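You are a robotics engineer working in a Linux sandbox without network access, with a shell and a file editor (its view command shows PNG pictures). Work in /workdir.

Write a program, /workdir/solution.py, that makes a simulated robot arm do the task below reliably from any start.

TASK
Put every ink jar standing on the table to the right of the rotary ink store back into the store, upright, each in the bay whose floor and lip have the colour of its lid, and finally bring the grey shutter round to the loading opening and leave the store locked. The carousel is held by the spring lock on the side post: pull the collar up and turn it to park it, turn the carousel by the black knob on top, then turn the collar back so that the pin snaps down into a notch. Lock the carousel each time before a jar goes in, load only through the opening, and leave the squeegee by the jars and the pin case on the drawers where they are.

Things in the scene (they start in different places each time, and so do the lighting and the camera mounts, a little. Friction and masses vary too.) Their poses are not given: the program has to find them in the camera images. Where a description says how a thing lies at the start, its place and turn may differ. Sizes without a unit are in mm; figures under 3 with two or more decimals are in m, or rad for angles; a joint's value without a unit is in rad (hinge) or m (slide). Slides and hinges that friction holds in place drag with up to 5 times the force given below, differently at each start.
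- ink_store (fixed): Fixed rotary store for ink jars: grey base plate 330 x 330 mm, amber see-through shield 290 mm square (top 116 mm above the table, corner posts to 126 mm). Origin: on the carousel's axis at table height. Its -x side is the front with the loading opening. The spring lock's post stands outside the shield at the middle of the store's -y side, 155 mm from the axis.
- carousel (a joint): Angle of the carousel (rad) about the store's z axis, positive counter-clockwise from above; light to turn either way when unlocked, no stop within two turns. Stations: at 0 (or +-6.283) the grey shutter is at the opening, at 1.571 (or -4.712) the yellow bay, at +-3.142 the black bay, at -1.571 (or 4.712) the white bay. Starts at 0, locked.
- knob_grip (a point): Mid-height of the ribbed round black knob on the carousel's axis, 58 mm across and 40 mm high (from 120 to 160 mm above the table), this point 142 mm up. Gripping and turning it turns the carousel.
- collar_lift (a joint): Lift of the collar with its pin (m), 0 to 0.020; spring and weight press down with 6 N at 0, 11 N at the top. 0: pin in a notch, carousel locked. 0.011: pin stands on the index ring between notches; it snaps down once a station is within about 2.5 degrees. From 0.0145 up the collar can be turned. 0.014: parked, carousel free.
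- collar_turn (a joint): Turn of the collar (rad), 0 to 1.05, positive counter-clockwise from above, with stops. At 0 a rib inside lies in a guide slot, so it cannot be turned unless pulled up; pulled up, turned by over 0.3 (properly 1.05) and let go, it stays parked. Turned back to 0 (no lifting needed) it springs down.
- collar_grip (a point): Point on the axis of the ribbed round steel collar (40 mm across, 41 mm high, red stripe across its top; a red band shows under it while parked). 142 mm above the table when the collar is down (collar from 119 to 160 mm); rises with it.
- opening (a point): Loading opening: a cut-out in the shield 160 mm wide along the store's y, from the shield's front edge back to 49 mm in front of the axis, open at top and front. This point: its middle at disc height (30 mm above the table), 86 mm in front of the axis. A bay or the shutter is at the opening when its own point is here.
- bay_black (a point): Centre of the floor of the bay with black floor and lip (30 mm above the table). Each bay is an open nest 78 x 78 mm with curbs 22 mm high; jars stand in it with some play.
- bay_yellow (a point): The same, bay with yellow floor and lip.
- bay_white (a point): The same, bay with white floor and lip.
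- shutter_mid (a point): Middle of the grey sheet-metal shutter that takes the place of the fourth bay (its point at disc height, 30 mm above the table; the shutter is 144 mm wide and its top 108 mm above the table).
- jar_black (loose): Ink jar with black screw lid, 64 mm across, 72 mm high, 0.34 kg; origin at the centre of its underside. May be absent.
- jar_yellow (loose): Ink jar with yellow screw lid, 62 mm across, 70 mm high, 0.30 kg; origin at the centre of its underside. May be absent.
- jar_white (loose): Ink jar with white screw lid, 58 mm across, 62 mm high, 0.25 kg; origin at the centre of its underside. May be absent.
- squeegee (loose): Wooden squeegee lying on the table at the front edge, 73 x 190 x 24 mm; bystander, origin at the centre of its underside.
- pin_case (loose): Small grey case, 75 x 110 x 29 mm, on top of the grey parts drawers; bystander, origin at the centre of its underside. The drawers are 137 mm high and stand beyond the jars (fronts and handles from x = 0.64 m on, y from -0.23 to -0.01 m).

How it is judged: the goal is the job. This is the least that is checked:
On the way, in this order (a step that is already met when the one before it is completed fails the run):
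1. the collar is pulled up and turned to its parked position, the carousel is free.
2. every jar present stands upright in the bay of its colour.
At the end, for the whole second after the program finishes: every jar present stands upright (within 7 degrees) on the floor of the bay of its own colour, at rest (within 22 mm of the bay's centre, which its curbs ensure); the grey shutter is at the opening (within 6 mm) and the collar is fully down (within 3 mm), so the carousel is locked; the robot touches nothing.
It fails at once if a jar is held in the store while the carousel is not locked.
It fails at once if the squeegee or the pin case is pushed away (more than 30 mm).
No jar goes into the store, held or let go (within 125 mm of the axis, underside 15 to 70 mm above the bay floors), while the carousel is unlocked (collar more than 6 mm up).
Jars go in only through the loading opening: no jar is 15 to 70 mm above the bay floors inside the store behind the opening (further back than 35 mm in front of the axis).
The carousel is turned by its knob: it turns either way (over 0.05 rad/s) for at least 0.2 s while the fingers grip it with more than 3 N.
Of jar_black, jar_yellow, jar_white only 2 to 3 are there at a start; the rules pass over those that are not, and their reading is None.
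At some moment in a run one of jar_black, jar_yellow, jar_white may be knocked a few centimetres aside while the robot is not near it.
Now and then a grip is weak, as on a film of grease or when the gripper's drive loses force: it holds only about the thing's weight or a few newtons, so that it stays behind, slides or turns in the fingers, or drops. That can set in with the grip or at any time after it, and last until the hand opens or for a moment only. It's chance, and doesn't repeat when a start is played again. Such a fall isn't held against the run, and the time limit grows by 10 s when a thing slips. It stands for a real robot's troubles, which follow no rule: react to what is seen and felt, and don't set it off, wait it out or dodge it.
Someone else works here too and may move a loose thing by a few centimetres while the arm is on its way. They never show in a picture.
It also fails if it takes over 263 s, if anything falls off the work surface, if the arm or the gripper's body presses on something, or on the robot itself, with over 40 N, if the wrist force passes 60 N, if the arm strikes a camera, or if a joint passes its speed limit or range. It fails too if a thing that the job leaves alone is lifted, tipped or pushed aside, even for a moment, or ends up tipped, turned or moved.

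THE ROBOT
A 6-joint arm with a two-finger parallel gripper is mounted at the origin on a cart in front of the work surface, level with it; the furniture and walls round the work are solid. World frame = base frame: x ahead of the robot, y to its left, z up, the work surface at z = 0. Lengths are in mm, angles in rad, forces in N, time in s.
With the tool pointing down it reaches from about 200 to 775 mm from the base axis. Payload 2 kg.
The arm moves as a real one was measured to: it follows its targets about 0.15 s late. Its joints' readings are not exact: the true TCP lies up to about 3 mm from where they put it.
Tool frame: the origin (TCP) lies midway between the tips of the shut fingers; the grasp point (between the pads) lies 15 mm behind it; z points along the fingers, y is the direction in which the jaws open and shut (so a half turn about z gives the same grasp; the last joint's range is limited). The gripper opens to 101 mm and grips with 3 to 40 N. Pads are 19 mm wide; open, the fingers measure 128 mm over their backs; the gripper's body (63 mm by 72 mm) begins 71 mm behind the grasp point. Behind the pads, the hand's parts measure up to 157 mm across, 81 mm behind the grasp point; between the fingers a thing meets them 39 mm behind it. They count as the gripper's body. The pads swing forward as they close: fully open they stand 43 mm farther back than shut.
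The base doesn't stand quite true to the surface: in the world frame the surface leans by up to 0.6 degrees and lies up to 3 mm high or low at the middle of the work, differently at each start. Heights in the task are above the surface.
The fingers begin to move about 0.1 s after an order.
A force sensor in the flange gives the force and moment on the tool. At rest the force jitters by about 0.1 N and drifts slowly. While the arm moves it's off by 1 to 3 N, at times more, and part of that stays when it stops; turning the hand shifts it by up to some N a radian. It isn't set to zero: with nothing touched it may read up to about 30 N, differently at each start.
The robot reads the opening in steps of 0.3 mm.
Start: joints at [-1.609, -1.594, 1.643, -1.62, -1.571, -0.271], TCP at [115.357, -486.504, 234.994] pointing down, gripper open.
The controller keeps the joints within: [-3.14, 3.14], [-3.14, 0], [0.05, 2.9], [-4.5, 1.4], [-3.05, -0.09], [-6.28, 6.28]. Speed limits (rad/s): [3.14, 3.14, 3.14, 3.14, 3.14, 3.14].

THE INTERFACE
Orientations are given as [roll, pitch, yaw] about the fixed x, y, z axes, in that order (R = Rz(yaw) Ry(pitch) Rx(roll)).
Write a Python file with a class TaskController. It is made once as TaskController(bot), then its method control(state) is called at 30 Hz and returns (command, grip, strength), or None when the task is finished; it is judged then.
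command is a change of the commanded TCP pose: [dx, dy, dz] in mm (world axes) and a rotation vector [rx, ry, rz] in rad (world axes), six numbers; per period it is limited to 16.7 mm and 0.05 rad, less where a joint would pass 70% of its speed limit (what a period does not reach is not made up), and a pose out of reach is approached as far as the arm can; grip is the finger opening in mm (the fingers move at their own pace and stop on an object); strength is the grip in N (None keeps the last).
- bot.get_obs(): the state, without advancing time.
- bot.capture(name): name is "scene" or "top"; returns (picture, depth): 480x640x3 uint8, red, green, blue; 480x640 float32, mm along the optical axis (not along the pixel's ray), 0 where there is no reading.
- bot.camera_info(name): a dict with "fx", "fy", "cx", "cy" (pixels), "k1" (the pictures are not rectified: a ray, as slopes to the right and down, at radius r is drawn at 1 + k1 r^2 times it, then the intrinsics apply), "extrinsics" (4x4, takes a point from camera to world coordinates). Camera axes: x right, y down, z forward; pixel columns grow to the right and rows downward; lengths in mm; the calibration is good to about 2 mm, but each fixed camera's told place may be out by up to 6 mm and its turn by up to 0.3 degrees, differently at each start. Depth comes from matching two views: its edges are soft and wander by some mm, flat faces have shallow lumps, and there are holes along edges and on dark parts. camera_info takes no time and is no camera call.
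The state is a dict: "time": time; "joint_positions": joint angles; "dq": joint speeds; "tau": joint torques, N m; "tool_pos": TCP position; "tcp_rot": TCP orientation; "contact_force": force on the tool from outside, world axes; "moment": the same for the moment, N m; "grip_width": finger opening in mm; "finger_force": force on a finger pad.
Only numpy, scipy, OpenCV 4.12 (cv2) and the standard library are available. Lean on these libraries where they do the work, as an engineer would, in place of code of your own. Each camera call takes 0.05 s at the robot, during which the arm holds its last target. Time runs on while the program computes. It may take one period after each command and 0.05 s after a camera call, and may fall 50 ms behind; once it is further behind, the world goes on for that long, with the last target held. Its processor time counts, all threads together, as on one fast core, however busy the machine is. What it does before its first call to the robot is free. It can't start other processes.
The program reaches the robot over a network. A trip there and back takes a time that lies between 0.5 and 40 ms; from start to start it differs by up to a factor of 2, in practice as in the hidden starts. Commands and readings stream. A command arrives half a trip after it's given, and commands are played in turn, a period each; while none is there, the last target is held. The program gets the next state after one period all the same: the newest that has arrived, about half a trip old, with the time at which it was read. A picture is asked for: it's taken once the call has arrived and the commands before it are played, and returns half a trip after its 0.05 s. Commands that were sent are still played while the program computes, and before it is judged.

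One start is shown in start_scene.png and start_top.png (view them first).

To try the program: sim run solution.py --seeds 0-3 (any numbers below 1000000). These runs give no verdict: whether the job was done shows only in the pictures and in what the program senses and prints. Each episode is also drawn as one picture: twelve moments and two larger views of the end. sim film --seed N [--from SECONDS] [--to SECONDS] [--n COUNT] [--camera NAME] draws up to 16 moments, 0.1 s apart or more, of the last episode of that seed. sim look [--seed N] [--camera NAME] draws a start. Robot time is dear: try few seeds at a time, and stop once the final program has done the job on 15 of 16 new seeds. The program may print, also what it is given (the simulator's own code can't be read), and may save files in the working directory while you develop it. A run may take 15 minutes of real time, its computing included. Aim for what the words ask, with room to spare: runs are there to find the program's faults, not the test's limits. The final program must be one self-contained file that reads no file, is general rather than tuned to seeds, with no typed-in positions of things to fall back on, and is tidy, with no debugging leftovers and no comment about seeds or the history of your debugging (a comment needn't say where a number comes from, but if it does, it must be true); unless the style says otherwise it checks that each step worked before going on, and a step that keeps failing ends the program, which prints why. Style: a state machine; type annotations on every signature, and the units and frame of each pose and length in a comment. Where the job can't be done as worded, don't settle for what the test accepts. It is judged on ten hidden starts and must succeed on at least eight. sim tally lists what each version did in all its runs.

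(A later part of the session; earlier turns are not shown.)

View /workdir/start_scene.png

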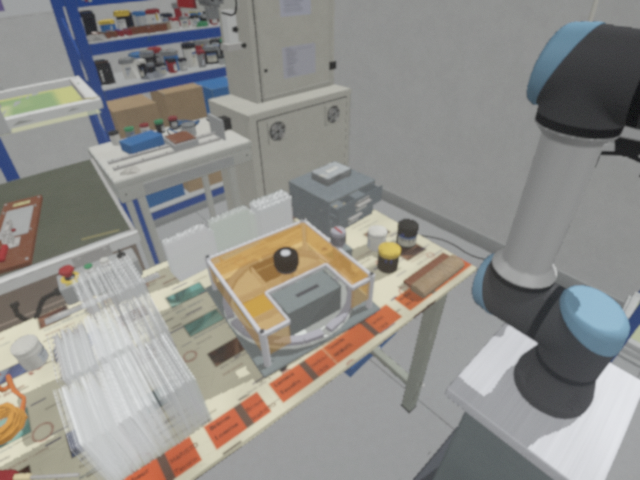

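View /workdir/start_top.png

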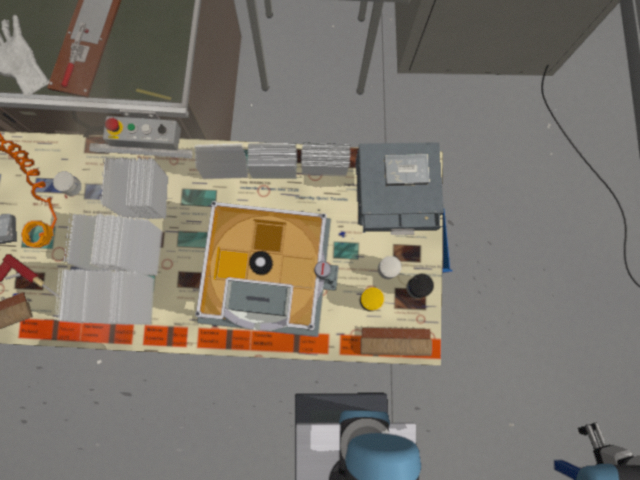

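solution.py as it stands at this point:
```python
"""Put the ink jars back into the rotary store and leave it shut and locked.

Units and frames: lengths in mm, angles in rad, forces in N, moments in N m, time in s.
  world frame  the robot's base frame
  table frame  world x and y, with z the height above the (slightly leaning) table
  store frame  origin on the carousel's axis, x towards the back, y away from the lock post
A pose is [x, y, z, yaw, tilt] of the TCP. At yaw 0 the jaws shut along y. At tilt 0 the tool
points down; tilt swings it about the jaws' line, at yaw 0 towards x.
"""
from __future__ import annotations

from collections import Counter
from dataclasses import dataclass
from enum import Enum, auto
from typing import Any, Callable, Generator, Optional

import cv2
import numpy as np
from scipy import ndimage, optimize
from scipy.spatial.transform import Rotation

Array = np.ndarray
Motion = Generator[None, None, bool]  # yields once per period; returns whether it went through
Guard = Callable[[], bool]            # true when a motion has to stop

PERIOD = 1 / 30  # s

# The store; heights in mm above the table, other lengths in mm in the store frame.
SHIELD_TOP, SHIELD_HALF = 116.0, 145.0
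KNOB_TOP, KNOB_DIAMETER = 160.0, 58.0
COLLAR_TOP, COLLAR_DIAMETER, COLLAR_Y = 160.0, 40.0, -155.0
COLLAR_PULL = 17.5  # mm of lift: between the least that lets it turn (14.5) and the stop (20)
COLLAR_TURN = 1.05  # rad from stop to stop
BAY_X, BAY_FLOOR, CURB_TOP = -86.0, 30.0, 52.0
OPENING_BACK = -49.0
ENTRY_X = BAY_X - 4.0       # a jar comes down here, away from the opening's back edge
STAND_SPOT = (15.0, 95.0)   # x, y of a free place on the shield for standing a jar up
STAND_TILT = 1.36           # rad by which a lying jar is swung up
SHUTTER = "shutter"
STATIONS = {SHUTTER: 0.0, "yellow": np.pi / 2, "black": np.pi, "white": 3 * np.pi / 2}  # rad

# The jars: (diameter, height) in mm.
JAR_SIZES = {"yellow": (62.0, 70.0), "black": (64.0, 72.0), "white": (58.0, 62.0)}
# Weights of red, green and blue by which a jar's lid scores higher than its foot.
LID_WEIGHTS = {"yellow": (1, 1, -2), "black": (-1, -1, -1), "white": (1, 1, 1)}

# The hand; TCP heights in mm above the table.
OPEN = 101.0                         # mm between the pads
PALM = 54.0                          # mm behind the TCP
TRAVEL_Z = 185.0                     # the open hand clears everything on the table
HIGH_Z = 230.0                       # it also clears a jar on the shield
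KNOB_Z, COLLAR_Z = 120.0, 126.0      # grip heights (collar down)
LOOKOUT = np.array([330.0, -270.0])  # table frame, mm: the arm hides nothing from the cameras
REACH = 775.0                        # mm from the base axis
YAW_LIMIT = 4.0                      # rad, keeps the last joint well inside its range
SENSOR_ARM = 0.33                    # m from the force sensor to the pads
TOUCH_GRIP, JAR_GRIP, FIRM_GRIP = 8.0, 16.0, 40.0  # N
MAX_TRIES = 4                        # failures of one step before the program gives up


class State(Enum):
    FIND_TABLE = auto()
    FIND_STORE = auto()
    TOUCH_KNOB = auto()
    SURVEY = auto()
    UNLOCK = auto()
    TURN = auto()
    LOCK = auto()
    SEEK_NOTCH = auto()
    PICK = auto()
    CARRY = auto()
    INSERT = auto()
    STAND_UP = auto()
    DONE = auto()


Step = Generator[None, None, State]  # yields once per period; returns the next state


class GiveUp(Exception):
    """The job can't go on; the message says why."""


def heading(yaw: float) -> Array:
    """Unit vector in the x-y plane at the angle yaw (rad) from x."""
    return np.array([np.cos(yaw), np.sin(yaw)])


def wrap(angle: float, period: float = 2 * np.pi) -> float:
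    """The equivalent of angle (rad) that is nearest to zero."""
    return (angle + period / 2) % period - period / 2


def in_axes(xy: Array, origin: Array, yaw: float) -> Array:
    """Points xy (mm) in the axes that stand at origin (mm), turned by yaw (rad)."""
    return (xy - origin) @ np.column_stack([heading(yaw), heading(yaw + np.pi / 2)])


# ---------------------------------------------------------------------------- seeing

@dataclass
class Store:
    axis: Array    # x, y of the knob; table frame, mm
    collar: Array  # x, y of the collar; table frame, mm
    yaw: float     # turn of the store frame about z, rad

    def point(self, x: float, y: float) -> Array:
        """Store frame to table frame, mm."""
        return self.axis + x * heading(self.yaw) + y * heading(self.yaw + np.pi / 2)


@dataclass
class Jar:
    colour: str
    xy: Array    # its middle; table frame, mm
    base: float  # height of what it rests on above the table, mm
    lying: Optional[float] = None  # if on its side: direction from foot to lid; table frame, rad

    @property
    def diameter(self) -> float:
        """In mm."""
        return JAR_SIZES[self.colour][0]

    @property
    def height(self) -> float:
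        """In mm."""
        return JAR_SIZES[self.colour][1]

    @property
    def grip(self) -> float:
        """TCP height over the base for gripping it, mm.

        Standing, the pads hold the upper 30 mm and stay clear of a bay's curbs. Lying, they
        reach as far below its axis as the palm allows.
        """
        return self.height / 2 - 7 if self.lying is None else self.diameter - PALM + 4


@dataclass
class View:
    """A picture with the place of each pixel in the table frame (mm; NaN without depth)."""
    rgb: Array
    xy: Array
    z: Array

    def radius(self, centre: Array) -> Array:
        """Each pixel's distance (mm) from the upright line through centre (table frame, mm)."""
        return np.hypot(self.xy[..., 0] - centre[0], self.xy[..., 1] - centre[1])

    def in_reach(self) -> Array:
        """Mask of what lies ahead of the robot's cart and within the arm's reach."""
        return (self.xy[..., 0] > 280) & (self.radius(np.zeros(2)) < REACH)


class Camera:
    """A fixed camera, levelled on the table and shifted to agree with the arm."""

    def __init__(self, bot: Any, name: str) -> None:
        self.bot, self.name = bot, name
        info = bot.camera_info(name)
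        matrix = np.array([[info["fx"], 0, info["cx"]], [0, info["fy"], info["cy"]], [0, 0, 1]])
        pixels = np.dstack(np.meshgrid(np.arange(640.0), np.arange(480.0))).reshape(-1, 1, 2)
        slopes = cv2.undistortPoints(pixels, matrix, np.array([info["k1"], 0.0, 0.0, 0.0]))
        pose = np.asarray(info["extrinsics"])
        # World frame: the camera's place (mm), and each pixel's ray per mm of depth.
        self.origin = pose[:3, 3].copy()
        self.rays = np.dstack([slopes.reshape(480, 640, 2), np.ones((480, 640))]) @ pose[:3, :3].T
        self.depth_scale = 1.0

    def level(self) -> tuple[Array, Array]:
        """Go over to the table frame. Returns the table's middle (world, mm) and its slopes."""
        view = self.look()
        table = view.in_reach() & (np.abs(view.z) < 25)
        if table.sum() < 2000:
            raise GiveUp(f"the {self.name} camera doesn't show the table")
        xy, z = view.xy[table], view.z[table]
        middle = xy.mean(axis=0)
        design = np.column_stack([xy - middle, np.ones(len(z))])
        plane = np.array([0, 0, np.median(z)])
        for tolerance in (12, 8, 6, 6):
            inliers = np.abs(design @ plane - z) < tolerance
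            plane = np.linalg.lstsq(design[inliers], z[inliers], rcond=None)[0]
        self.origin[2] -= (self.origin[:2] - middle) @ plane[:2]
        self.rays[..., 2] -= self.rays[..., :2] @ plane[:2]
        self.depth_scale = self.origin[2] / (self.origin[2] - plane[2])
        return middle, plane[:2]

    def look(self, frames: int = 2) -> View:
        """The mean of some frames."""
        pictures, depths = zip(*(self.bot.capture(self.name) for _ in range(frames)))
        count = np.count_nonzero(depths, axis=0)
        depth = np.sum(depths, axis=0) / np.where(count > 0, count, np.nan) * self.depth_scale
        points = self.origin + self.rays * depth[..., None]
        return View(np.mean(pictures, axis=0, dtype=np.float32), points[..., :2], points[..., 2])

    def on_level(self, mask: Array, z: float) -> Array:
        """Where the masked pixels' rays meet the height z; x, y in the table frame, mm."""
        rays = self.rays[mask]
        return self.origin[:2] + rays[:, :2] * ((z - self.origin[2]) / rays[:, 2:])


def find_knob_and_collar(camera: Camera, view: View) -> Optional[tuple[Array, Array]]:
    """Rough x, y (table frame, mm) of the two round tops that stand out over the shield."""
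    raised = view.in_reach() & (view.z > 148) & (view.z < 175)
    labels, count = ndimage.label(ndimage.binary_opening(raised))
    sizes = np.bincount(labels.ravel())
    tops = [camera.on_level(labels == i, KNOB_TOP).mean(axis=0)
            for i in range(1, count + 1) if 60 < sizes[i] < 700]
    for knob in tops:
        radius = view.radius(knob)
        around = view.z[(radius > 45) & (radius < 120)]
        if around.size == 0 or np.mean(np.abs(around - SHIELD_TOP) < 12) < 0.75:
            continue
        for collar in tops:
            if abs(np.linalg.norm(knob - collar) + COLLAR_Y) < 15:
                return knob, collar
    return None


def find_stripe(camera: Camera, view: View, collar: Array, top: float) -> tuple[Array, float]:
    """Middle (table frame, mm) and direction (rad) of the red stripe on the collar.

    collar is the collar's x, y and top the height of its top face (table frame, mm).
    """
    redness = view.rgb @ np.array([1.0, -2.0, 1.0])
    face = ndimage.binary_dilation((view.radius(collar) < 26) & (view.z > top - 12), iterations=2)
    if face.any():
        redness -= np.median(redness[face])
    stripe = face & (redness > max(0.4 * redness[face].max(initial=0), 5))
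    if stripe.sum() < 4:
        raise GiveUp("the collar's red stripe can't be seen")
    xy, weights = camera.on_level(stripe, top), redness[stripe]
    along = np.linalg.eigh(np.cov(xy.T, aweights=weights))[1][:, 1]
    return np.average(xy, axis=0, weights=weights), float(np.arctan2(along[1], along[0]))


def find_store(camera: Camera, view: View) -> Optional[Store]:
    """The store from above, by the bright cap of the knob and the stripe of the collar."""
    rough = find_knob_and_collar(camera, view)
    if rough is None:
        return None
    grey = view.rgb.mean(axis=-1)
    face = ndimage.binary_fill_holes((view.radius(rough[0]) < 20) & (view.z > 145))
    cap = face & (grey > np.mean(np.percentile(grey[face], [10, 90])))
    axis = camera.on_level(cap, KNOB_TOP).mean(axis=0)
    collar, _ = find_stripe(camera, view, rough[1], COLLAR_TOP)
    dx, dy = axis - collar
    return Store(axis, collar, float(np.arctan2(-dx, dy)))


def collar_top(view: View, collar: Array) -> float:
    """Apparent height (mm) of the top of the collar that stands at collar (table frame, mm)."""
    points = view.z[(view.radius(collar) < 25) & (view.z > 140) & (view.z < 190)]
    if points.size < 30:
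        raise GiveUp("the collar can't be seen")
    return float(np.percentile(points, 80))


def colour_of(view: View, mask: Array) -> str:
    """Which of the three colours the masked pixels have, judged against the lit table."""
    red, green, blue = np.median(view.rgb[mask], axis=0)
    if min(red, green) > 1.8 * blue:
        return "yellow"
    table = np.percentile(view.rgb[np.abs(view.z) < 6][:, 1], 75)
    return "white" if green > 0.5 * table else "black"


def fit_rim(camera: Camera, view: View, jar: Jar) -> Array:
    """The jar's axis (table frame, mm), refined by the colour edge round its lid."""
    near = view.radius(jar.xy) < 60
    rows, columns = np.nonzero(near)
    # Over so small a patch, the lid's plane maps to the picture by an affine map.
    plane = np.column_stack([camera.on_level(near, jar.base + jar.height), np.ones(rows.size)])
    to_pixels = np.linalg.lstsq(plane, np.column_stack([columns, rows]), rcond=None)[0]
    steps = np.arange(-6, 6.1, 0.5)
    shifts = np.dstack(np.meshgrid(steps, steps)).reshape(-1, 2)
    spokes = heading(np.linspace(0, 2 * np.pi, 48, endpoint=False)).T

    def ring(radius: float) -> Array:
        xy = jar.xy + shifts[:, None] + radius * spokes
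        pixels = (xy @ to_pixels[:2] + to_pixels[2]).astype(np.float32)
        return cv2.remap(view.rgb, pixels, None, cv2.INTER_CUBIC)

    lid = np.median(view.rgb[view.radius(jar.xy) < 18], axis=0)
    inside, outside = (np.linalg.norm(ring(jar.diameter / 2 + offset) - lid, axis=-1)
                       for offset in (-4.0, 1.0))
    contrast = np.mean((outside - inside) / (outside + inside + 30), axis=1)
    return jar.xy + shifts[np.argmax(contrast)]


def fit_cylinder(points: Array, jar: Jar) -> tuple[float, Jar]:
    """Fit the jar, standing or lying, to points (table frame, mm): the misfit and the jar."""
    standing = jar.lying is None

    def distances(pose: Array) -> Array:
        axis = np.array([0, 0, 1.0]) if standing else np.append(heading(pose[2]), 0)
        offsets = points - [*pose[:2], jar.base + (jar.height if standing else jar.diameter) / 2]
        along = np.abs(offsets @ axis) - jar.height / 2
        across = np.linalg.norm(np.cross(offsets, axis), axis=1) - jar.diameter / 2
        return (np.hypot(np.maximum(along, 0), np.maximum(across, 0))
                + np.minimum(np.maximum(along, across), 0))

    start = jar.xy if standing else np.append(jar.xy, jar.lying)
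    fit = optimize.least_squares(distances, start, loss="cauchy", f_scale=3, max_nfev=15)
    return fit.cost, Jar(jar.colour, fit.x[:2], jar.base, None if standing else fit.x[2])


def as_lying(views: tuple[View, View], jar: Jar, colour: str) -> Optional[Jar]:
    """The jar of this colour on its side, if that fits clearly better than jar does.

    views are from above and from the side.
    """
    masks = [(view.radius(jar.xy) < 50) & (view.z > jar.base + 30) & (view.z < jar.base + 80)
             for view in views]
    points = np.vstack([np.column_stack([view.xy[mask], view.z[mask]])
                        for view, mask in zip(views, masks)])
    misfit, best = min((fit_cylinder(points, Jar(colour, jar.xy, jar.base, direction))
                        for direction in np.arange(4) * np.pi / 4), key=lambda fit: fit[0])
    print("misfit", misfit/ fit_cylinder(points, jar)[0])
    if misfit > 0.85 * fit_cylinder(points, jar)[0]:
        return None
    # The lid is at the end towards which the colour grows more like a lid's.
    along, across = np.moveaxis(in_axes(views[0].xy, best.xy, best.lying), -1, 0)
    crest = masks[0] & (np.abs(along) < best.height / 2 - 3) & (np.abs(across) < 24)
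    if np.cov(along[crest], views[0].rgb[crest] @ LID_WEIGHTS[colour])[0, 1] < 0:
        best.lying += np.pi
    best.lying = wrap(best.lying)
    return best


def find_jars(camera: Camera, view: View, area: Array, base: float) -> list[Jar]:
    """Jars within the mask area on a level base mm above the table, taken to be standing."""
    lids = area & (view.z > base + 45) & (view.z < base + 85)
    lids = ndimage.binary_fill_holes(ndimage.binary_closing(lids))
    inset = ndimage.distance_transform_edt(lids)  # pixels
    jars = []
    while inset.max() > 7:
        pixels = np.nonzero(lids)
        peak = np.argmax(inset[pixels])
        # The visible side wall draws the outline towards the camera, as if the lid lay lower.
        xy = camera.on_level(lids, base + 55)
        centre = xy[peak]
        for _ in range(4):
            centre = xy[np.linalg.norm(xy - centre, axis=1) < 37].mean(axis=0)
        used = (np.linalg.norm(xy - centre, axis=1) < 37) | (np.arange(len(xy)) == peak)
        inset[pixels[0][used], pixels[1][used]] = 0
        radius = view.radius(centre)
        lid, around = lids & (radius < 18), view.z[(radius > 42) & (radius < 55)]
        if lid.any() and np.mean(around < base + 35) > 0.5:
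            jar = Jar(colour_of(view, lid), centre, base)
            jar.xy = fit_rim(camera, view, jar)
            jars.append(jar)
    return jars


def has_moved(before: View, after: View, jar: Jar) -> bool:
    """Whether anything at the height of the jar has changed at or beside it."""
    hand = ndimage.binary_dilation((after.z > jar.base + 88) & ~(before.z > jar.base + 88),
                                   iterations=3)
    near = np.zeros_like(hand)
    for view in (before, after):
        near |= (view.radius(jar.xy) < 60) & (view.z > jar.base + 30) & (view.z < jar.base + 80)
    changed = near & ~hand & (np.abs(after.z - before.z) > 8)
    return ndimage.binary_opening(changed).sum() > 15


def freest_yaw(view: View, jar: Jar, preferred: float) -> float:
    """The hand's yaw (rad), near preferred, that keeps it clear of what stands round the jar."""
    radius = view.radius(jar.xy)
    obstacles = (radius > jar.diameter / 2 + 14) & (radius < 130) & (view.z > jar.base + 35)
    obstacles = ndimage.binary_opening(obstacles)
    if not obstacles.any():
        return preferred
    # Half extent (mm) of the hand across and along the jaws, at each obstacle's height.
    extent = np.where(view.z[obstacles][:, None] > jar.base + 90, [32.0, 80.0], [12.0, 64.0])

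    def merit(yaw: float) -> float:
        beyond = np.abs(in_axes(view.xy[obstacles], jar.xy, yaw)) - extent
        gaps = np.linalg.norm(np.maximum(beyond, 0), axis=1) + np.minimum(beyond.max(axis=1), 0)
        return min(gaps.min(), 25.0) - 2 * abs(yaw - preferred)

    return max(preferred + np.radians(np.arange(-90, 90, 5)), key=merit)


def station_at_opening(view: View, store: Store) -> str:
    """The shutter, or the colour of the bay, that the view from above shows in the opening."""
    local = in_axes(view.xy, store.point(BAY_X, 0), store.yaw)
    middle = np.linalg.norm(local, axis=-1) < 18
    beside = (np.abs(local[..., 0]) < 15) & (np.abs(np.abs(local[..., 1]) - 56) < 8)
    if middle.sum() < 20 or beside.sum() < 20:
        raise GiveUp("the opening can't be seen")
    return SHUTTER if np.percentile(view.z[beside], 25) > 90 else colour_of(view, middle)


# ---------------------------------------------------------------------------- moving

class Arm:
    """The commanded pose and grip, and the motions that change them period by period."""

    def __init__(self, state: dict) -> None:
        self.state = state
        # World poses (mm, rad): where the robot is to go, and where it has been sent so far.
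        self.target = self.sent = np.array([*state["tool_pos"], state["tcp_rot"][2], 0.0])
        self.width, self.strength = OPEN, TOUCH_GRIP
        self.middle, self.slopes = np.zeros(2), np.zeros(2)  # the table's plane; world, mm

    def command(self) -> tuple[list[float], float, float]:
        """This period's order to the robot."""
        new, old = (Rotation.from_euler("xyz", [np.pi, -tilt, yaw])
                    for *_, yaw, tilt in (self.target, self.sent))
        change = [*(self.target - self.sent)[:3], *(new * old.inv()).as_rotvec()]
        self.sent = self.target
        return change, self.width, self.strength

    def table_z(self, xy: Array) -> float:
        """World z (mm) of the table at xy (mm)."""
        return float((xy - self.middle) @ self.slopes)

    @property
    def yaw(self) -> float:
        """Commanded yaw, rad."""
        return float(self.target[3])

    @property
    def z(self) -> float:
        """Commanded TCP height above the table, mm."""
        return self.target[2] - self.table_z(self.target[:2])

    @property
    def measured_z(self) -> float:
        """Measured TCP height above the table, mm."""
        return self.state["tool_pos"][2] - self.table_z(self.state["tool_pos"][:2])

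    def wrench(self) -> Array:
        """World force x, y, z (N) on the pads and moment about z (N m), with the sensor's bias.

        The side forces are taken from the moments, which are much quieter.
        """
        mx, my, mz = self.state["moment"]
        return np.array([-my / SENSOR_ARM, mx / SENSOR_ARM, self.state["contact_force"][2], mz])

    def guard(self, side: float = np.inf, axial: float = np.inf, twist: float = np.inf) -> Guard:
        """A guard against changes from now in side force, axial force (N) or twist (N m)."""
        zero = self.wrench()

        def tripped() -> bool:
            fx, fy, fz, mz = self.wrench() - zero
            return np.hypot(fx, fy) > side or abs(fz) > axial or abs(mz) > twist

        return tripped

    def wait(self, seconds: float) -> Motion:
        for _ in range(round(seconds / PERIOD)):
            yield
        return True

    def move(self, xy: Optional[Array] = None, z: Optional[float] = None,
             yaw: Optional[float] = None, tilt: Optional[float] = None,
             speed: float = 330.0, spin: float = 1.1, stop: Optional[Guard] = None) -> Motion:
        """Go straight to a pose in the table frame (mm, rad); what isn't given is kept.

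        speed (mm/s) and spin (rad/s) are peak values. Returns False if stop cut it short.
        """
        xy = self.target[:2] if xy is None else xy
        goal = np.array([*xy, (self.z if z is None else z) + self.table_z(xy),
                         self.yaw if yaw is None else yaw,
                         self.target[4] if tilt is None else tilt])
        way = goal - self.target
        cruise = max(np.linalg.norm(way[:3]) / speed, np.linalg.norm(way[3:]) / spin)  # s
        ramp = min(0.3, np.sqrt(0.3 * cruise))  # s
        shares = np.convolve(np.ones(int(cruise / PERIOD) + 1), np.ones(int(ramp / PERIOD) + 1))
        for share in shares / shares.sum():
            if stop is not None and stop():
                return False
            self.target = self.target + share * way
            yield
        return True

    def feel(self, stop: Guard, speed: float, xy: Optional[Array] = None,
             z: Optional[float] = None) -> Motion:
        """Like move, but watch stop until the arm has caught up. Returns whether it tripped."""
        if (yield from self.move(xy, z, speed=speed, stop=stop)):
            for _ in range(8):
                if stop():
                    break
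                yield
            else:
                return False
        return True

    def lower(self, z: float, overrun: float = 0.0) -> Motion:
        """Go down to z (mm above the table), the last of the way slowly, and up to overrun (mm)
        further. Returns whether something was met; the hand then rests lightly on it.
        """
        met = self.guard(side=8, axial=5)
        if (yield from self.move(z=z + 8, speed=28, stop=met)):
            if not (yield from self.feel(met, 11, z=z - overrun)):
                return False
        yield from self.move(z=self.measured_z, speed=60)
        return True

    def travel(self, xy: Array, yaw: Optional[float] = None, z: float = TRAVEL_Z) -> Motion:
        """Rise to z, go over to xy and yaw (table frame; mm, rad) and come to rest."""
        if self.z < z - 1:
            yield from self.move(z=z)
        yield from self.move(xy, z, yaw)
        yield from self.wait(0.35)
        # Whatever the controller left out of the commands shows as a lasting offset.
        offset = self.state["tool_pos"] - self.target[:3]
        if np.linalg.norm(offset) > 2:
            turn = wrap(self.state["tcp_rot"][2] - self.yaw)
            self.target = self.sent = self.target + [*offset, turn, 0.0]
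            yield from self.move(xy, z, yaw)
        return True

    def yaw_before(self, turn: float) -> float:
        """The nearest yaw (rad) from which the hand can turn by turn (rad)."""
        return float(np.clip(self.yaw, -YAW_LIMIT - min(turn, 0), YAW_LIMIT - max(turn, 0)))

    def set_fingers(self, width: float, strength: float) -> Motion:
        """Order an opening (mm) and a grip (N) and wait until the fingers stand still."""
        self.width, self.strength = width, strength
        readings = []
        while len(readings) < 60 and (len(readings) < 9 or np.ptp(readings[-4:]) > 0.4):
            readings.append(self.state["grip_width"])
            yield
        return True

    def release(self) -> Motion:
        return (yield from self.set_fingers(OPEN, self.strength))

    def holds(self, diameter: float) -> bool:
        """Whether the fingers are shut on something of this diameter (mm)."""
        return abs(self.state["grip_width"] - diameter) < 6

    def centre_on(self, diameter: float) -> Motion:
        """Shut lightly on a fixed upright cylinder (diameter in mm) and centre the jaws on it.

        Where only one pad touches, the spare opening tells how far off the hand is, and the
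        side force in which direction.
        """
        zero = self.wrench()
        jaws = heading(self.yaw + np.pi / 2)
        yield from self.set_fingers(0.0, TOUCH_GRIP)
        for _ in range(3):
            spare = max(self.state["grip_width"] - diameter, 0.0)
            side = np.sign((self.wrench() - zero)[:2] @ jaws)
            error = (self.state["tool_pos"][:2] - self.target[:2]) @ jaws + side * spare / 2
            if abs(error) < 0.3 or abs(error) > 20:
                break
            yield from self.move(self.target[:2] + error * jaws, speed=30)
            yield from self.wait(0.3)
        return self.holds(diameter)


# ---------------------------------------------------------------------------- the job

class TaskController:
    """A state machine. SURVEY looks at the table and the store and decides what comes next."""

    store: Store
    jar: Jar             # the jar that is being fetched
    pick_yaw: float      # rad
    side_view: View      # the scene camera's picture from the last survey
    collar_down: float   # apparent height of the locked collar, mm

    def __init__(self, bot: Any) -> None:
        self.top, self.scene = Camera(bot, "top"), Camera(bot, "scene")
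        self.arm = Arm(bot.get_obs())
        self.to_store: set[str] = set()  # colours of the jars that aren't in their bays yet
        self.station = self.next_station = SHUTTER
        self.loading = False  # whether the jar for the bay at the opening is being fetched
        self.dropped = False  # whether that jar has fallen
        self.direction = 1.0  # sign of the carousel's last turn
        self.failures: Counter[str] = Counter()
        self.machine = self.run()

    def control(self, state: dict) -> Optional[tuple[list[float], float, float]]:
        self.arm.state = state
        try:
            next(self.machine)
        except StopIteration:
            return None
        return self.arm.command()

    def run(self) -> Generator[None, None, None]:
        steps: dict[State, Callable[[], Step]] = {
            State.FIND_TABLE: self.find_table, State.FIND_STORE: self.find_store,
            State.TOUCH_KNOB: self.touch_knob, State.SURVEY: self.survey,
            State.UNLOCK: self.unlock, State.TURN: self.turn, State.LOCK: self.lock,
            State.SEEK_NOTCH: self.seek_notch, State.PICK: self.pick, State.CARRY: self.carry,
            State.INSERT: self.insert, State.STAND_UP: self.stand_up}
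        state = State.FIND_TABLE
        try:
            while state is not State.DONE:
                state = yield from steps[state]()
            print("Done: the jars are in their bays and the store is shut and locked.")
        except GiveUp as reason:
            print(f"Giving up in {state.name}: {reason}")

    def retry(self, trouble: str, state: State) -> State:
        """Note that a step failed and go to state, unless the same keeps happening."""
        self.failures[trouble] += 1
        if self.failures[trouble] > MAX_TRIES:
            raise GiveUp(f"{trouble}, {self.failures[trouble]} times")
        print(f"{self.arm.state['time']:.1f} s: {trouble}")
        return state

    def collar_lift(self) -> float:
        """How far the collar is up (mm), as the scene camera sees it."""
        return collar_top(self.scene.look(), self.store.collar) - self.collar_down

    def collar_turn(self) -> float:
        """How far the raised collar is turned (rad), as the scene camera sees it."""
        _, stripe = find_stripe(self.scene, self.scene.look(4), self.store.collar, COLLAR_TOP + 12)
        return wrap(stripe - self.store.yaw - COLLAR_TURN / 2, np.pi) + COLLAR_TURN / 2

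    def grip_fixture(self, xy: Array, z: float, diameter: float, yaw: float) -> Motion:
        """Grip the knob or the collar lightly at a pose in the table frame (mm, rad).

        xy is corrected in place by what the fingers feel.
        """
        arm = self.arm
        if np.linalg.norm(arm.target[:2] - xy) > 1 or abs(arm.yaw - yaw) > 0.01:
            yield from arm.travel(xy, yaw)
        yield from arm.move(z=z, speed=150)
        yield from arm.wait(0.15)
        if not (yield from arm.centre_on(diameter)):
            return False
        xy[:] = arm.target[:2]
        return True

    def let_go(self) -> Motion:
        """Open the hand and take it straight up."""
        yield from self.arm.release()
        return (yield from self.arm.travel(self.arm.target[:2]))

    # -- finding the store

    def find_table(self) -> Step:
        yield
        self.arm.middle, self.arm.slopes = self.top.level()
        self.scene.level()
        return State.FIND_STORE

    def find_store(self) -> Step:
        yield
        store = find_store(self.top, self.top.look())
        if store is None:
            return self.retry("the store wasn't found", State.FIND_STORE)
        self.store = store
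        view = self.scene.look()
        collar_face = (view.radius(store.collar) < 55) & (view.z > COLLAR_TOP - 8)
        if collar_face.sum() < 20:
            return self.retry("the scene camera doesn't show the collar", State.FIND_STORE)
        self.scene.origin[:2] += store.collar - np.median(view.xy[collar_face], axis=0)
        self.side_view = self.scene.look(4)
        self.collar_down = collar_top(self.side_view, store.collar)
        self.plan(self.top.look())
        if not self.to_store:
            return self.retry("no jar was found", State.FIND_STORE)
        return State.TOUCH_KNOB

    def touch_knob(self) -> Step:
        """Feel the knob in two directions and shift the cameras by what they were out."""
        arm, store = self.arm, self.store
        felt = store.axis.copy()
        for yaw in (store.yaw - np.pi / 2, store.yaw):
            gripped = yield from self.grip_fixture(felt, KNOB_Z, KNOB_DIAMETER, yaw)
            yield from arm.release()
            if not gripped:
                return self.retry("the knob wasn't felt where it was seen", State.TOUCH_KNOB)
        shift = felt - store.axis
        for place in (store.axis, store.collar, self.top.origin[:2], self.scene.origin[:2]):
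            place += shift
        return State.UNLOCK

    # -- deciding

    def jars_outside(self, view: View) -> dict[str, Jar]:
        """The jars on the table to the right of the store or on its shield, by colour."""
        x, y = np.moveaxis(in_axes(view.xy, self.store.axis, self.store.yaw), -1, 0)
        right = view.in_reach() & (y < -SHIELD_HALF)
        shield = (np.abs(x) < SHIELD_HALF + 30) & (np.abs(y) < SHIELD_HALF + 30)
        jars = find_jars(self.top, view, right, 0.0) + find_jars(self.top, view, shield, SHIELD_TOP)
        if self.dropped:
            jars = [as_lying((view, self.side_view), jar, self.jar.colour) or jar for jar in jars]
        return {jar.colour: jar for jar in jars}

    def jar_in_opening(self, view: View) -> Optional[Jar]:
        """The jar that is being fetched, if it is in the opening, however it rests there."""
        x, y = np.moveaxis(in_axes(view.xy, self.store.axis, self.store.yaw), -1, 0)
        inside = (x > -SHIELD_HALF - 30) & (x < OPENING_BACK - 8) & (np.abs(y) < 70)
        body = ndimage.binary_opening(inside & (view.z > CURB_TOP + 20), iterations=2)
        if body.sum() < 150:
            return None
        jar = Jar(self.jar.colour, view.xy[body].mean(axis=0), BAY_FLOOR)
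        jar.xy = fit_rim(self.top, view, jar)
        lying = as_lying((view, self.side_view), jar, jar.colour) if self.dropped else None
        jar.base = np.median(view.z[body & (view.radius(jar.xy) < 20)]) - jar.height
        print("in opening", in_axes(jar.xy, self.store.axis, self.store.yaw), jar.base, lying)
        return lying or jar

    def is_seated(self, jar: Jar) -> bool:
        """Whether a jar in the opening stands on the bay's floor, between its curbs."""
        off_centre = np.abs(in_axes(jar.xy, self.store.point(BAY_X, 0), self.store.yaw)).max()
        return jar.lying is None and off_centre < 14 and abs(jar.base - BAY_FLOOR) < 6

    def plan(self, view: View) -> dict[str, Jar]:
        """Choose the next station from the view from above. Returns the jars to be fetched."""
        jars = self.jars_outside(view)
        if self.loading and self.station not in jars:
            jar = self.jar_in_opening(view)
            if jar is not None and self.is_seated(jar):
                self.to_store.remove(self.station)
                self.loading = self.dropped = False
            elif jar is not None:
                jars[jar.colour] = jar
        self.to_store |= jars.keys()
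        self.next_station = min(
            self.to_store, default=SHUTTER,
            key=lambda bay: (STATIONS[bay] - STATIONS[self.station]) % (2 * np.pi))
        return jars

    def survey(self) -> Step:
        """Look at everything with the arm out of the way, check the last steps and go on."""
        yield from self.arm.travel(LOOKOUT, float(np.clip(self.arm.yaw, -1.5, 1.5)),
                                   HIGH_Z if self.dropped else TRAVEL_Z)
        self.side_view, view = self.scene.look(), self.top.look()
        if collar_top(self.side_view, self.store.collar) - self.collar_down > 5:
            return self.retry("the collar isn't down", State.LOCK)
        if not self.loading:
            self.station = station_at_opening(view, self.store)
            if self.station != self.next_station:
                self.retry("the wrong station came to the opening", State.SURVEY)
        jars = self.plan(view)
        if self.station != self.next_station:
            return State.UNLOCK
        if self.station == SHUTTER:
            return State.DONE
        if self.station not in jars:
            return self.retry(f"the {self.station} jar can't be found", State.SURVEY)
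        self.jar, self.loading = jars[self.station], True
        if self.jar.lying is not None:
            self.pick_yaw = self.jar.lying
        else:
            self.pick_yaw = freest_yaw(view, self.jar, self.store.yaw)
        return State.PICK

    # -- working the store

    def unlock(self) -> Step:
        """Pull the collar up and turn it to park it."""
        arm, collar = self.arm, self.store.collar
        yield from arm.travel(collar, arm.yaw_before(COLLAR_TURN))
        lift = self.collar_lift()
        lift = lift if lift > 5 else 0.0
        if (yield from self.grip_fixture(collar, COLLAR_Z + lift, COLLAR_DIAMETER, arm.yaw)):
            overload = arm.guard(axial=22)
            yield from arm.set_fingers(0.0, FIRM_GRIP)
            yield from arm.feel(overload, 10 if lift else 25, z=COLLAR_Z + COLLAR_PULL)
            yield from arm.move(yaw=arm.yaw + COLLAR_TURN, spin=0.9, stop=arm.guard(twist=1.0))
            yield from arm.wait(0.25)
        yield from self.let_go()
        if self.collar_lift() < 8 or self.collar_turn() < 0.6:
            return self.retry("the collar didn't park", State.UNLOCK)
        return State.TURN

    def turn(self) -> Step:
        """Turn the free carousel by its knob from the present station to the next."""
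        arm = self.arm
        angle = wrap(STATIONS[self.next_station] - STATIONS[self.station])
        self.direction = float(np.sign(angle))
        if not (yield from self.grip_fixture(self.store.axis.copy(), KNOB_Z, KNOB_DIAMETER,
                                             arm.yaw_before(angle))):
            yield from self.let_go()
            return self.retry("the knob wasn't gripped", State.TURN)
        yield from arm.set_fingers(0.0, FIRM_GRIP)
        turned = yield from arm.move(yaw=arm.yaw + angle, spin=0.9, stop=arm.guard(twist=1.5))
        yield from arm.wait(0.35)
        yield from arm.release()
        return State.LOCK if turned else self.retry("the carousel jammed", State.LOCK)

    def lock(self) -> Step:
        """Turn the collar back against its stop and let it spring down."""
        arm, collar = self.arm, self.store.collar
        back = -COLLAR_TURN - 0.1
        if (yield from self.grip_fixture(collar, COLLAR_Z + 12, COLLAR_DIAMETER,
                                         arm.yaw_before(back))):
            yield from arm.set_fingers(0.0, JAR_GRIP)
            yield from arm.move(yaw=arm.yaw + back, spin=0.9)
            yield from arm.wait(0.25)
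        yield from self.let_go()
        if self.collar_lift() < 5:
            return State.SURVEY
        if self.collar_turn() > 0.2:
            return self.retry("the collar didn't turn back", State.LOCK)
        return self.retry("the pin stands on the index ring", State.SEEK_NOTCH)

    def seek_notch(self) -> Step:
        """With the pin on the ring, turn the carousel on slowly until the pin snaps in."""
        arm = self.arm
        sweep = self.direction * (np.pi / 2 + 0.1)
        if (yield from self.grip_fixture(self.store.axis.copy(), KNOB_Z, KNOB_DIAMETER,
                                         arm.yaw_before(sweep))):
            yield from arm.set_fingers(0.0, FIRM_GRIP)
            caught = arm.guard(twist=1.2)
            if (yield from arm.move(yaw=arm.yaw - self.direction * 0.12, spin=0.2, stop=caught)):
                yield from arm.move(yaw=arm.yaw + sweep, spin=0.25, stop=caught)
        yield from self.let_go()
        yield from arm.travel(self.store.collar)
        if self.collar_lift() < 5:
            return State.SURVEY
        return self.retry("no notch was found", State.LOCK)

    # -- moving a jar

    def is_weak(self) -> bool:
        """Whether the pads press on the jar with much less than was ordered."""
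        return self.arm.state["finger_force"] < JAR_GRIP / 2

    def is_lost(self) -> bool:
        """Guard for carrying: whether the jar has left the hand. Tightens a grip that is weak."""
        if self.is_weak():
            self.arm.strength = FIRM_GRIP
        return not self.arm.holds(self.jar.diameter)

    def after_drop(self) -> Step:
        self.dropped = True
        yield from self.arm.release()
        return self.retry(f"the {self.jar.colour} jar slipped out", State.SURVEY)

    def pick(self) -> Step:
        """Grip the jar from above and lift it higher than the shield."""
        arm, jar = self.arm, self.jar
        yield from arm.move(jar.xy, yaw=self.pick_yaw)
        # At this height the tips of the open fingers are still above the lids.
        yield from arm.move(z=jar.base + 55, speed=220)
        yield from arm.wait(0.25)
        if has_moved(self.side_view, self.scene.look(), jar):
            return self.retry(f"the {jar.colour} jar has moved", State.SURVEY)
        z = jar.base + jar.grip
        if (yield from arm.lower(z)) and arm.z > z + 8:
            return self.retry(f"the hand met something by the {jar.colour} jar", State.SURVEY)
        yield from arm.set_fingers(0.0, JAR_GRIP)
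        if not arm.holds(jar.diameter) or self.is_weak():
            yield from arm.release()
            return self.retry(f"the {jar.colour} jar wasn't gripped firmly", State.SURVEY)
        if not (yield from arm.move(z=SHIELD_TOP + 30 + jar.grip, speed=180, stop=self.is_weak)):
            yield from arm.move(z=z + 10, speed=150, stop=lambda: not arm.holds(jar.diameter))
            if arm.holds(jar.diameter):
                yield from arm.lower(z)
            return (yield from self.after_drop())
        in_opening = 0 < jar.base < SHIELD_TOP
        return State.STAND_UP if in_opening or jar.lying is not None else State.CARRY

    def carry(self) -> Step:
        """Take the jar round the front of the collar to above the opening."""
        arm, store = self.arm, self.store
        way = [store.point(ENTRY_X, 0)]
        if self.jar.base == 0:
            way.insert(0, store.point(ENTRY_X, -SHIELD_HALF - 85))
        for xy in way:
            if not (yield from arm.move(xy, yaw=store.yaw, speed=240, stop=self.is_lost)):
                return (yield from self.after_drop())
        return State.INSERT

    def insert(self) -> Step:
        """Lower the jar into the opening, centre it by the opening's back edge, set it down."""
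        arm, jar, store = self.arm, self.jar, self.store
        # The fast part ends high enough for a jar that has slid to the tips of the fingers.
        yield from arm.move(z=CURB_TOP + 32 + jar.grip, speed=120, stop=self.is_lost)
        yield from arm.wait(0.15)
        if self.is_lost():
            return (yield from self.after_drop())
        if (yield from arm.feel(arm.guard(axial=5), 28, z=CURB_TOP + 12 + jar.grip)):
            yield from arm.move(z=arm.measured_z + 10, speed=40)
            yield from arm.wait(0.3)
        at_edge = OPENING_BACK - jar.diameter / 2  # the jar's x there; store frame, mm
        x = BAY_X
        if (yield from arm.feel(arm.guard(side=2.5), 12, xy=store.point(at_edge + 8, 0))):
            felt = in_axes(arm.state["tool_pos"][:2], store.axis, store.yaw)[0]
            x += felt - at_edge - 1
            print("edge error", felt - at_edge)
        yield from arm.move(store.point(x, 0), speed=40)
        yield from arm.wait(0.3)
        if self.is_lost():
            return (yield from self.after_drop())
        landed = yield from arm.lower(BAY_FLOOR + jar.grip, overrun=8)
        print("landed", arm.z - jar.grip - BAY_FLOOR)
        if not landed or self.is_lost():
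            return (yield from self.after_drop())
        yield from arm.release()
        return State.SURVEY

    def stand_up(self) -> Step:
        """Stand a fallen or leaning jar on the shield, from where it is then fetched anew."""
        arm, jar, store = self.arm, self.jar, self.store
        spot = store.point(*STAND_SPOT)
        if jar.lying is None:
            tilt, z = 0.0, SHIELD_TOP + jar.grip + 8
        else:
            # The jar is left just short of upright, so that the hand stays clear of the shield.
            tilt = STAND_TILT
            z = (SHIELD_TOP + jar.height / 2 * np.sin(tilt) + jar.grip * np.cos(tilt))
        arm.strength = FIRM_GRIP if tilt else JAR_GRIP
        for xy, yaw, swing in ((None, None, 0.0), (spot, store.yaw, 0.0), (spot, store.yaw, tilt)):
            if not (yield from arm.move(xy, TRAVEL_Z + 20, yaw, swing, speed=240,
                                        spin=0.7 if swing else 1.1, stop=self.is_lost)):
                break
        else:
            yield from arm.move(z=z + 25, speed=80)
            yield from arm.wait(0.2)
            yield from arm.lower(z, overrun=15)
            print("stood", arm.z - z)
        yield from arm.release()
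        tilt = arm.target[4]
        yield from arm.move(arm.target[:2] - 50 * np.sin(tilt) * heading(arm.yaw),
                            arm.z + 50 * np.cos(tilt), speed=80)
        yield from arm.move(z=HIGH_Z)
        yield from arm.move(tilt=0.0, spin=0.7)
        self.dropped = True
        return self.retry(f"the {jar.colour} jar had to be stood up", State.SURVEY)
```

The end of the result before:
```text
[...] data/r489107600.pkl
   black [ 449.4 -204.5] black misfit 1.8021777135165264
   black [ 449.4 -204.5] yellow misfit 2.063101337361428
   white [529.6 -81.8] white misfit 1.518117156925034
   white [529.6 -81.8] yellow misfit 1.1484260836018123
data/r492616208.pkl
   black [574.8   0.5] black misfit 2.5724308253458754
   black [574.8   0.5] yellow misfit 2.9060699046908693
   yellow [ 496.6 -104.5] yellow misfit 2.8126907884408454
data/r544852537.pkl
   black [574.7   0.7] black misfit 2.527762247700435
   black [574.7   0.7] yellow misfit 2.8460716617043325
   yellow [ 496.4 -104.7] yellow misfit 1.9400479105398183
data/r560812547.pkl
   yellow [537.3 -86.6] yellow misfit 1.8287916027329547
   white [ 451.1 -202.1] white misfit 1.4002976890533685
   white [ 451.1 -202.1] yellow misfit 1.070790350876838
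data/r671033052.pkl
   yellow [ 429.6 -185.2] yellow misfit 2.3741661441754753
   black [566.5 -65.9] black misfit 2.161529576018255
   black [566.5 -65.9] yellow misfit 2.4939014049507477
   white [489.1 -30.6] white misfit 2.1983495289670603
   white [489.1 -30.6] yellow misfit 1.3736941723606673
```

```bash
cd /workdir; python3 - <<'E'
s=open('solution.py').read()
def rep(a,b):
    global s
    assert s.count(a)==1,a
    s=s.replace(a,b)
rep("STAND_SPOT = (15.0, 95.0)   #","STAND_SPOT = (15.0, 102.0)  #")
rep("float(np.clip(self.arm.yaw, -1.5, 1.5)),\n                                   HIGH_Z if self.dropped else TRAVEL_Z)","float(np.clip(self.arm.yaw, -1.5, 1.5)))")
rep("HIGH_Z = 230.0                       # it also clears a jar on the shield\n","HIGH_Z = 210.0                       # a held jar clears the knob and the collar\n")
rep("TRAVEL_Z + 20, yaw","HIGH_Z, yaw")
rep("        yield from arm.move(z=HIGH_Z)\n","        yield from arm.move(z=HIGH_Z + 20)\n")
rep('''        if not (yield from arm.move(z=SHIELD_TOP + 30 + jar.grip, speed=180, stop=self.is_weak)):''','''        lifted = SHIELD_TOP + 30 + jar.grip if jar.base < SHIELD_TOP else HIGH_Z
        if not (yield from arm.move(z=lifted, speed=180, stop=self.is_weak)):''')
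rep('''        if self.z < z - 1:
            yield from self.move(z=z)
        yield from self.move(xy, z, yaw)
''','''        if self.z < TRAVEL_Z - 1:
            yield from self.move(z=TRAVEL_Z)
        yield from self.move(xy, TRAVEL_Z, yaw)
''')
rep("yield from self.move(xy, z, yaw)","yield from self.move(xy, TRAVEL_Z, yaw)")
rep('''yaw: Optional[float] = None, z: float = TRAVEL_Z) -> Motion:
        """Rise to z, go over to xy and yaw (table frame; mm, rad) and come to rest."""''','''yaw: Optional[float] = None) -> Motion:
        """Take the open hand over everything to xy and yaw (table frame; mm, rad), and rest."""''')
rep('''        print("in opening"''','''        if lying is not None and abs(np.sin(lying.lying - self.store.yaw)) > 0.4:
            raise GiveUp(f"the {jar.colour} jar lies across the opening, where it can't be gripped")
        print("in opening"''')
open('solution.py','w').write(s)
E
cat > inj2.py <<'E'

# drop experiment: let each jar go once, low over the table or in the opening
_S={'done':set(),'k':0,'w':0}
def _inject(s,st,r):
    if _S['k']>0:
        _S['k']-=1; return r[0],_S['w']+2,r[2]
    if s._tag in('pick','insert') and s.jar.colour not in _S['done'] and st['finger_force']>8:
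        h=s.arm.measured_z-s.jar.grip; n=len(_S['done'])
        if (MODE=='A' and s._tag=='pick' and h>12) or (MODE=='B' and s._tag=='insert' and h<(66,135,50)[(n+int(s.store.axis[0]))%3]):
            _S['done'].add(s.jar.colour); _S.update(k=8,w=st['grip_width']); print('DROP %s at %.1f h=%.0f'%(s.jar.colour,st['time'],h))
    return r
E
(cat solution.py shim.py inj2.py; echo "MODE='A'") > dev.py; time sim run dev.py --seeds 12-15
```

```text
seed 12: ran (124.39 s, 1.42 s of it while the program computed)
  peaks (forces smoothed over 0.04 s; joint_speed as a share of its limit): {'wrist_N': 14.81, 'joint_speed': 0.48}; upsets: ['jar_black knocked at 14.6 s']
  printed:
        find_store Store(axis=array([557.68, 292.5 ]), collar=array([557.78, 137.58]), yaw=0.0006611871851801026)
        freest_yaw (Jar(colour='yellow', xy=array([ 532.2 , -138.41]), base=0.0, lying=None), 0.96)
    DROP yellow at 43.4 h=15
    44.7 s: the yellow jar slipped out
    misfit 2.790567711223486
    misfit 0.3915575066398541
    stood -8.662666679660049
    69.0 s: the yellow jar had to be stood up
    misfit 2.9382581483833876
    misfit 3.153966440549885
        freest_yaw (Jar(colour='yellow', xy=array([546.07, 389.01]), base=116.0, lying=None), -0.52)
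    edge error 1.2677771929591586
    landed 0.7627449469658174
    misfit 3.10384571904216
    misfit 3.227600780591565
    in opening [-84.85  -0.51] 30.123772321454226 None
    99.5 s: the collar didn't park
    105.5 s: the collar didn't park
    111.2 s: the collar didn't park
    116.8 s: the collar didn't park
    Giving up in UNLOCK: the collar didn't park, 5 times
    log data/r300017528.pkl Store(axis=array([555.22, 288.55]), collar=array([556.01, 134.06]), yaw=0.0006611871851801026)
    find_table@0 find_store@0 touch_knob@1 unlock@13 turn@21 lock@28 survey@35 pick@37 survey@45 pick@47 stand_up@55 survey@69 pick@72 carry@79 insert@80 survey@87 unlock@90 unlock@99 unlock@105 unlock@111 unlock@117
    1.5 14.7 t1.04 -0.1 0.1 13.3 t-0.73 14.4 13.4 t-0.73 13.4 13.8 t-0.69 14.5 13.5 t-0.76 13.1 13.8 t-0.74
seed 13: stopped at 113.86 s: the force at the wrist passed 60 N (113.86 s, 2.8 s of it while the program computed)
  peaks (forces smoothed over 0.04 s; joint_speed as a share of its limit): {'wrist_N': 67.49, 'joint_speed': 0.43}; upsets: ['jar_black was moved 32 mm at 3.4 s', 'jar_black knocked at 46.8 s']
  printed:
        find_store Store(axis=array([557.08, 230.05]), collar=array([520.17,  78.94]), yaw=-0.23956734677958136)
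    21.7 s: the collar didn't park
        freest_yaw (Jar(colour='yellow', xy=array([474.93, -35.99]), base=0.0, lying=None), -1.2)
    DROP yellow at 51.2 h=15
    52.6 s: the yellow jar slipped out
    misfit 2.3988181799814994
    misfit 2.8661886147057203
    misfit 1.2895528363982673
        freest_yaw (Jar(colour='yellow', xy=array([454.74, -25.54]), base=0.0, lying=None), 0.28)
    edge error 0.20966438192226633
    landed -0.10146485939854699
    misfit 2.5560078302235727
    misfit 1.2874276526801323
    misfit 3.3806527548051863
    in opening [-85.42   0.85] 31.14021066942246 None
        freest_yaw (Jar(colour='black', xy=array([ 452.44, -158.01]), base=0.0, lying=None), -0.24)
    DROP black at 105.7 h=15
    107.0 s: the black jar slipped out
    misfit 0.8477263003059003
    misfit 1.1242432543216863
    misfit 1.0149907317498703
seed 14: stopped at 132.46 s: the force at the wrist passed 60 N (132.46 s, 2.25 s of it while the program computed)
  peaks (forces smoothed over 0.04 s; joint_speed as a share of its limit): {'wrist_N': 66.54, 'joint_speed': 0.5}; upsets: ['jar_white knocked at 46.7 s']
  printed:
        find_store Store(axis=array([572.07, 265.39]), collar=array([556.17, 111.04]), yaw=-0.102666798004001)
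        freest_yaw (Jar(colour='yellow', xy=array([ 585.06, -164.25]), base=0.0, lying=None), -0.02)
    DROP yellow at 44.9 h=14
    46.2 s: the yellow jar slipped out
    misfit 3.875890150805234
    misfit 1.0280661036186227
    misfit 0.4324510867588366
    stood -7.322410160322107
    71.7 s: the yellow jar had to be stood up
    misfit 3.6739077322595066
    misfit 1.12677944503375
    misfit 3.4728843111418084
        freest_yaw (Jar(colour='yellow', xy=array([575.95, 358.23]), base=116.0, lying=None), -0.63)
    edge error 0.5515615080374232
    landed 0.3416762881495714
    misfit 3.554278922062602
    misfit 1.132645166275756
    misfit 3.3349681466561685
    in opening [-86.85  -0.65] 29.40504347924866 None
        freest_yaw (Jar(colour='black', xy=array([442.91, -24.51]), base=0.0, lying=None), -0.1)
    DROP black at 124.5 h=14
    125.9 s: the black jar slipped out
    misfit 1.1989317519179055
    misfit 0.3663045897964886
seed 15: ran (252.45 s, 4.24 s of it while the program computed)
  peaks (forces smoothed over 0.04 s; joint_speed as a share of its limit): {'wrist_N': 14.39, 'joint_speed': 0.51}; upsets: ['jar_white knocked at 32.9 s']
  printed:
        find_store Store(axis=array([560.64, 228.63]), collar=array([485.62,  93.31]), yaw=-0.5062430349571297)
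        freest_yaw (Jar(colour='yellow', xy=array([ 444.95, -205.45]), base=0.0, lying=None), -0.16)
    DROP yellow at 43.5 h=15
    44.8 s: the yellow jar slipped out
    misfit 3.683569877432415
    misfit 2.444912322499805
    misfit 1.3699775778827936
        freest_yaw (Jar(colour='yellow', xy=array([ 426.7 , -222.61]), base=0.0, lying=None), 0.02)
    edge error 0.9096932379317053
    landed -1.0555241502266668
    misfit 3.728124121915208
    misfit 1.326082647756234
    misfit 3.0752621658983
    in opening [-85.04  -0.09] 28.368883836194755 None
        freest_yaw (Jar(colour='black', xy=array([441.65, -13.17]), base=0.0, lying=None), -1.38)
    DROP black at 98.4 h=15
    99.7 s: the black jar slipped out
    misfit 0.432594794759146
    misfit 1.3138030892064771
    stood -13.94600697380011
    126.8 s: the black jar had to be stood up
    misfit 1.2883945183765781
    misfit 2.1499556165022526
        freest_yaw (Jar(colour='black', xy=array([606.53, 313.4 ]), base=116.0, lying=None), -1.12)
    edge error 1.2934687877337012
    landed 0.5141618141239235
    misfit 1.240557562408912
    misfit 2.646778412764682
    in opening [-84.06  -0.49] 27.60889002037561 None
        freest_yaw (Jar(colour='white', xy=array([ 574.43, -149.59]), base=0.0, lying=None), -0.16)
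    DROP white at 178.9 h=15
    180.2 s: the white jar slipped out
    182.4 s: the white jar can't be found
    misfit 0.5553995361442735
    stood -12.416040352637793
    204.6 s: the white jar had to be stood up
    misfit 1.2465425778999082
        freest_yaw (Jar(colour='white', xy=array([603.21, 312.97]), base=116.0, lying=None), -1.12)
    edge error 2.9593418887944978
    landed 0.4255737061553333
    misfit 1.5060106656916983
    in opening [-82.24   2.45] 27.653032626306413 None
    Done: the jars are in their bays and the store is shut and locked.
    log data/r332152962.pkl Store(axis=array([560.74, 225.35]), collar=array([485.45,  89.86]), yaw=-0.5062430349571297)
    find_table@1 find_store@1 touch_knob@1 unlock@13 turn@22 lock@28 survey@35 pick@37 survey@45 pick@47 carry@53 insert@56 survey@64 unlock@67 turn@76 lock@82 survey@89 pick@91 survey@100 pick@102 stand_up@112 survey@127 pick@129 carry@136 insert@137 survey@145 unlock@148 turn@157 lock@163 survey@170 pick@172 survey@180 survey@182 pick@183 stand_up@191 survey@205 pick@207 carry@214 insert@215 survey@224 unlock@227 turn@235 lock@242 survey@249
    -0.9 12.5 t1.07 0.3 -0.5 12.5 t1.04 -0.6 -0.1 11.9 t1.04 0.0 -0.2 12.5 t1.02 0.3
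seed 12 drawn, picture: /workdir/pics/film_30_12.png
seed 13 drawn, picture: /workdir/pics/film_30_13.png
seed 14 drawn, picture: /workdir/pics/film_30_14.png
seed 15 drawn, picture: /workdir/pics/film_30_15.png
4 run

real	6m30.233s
user	0m0.019s
sys	0m0.019s
```

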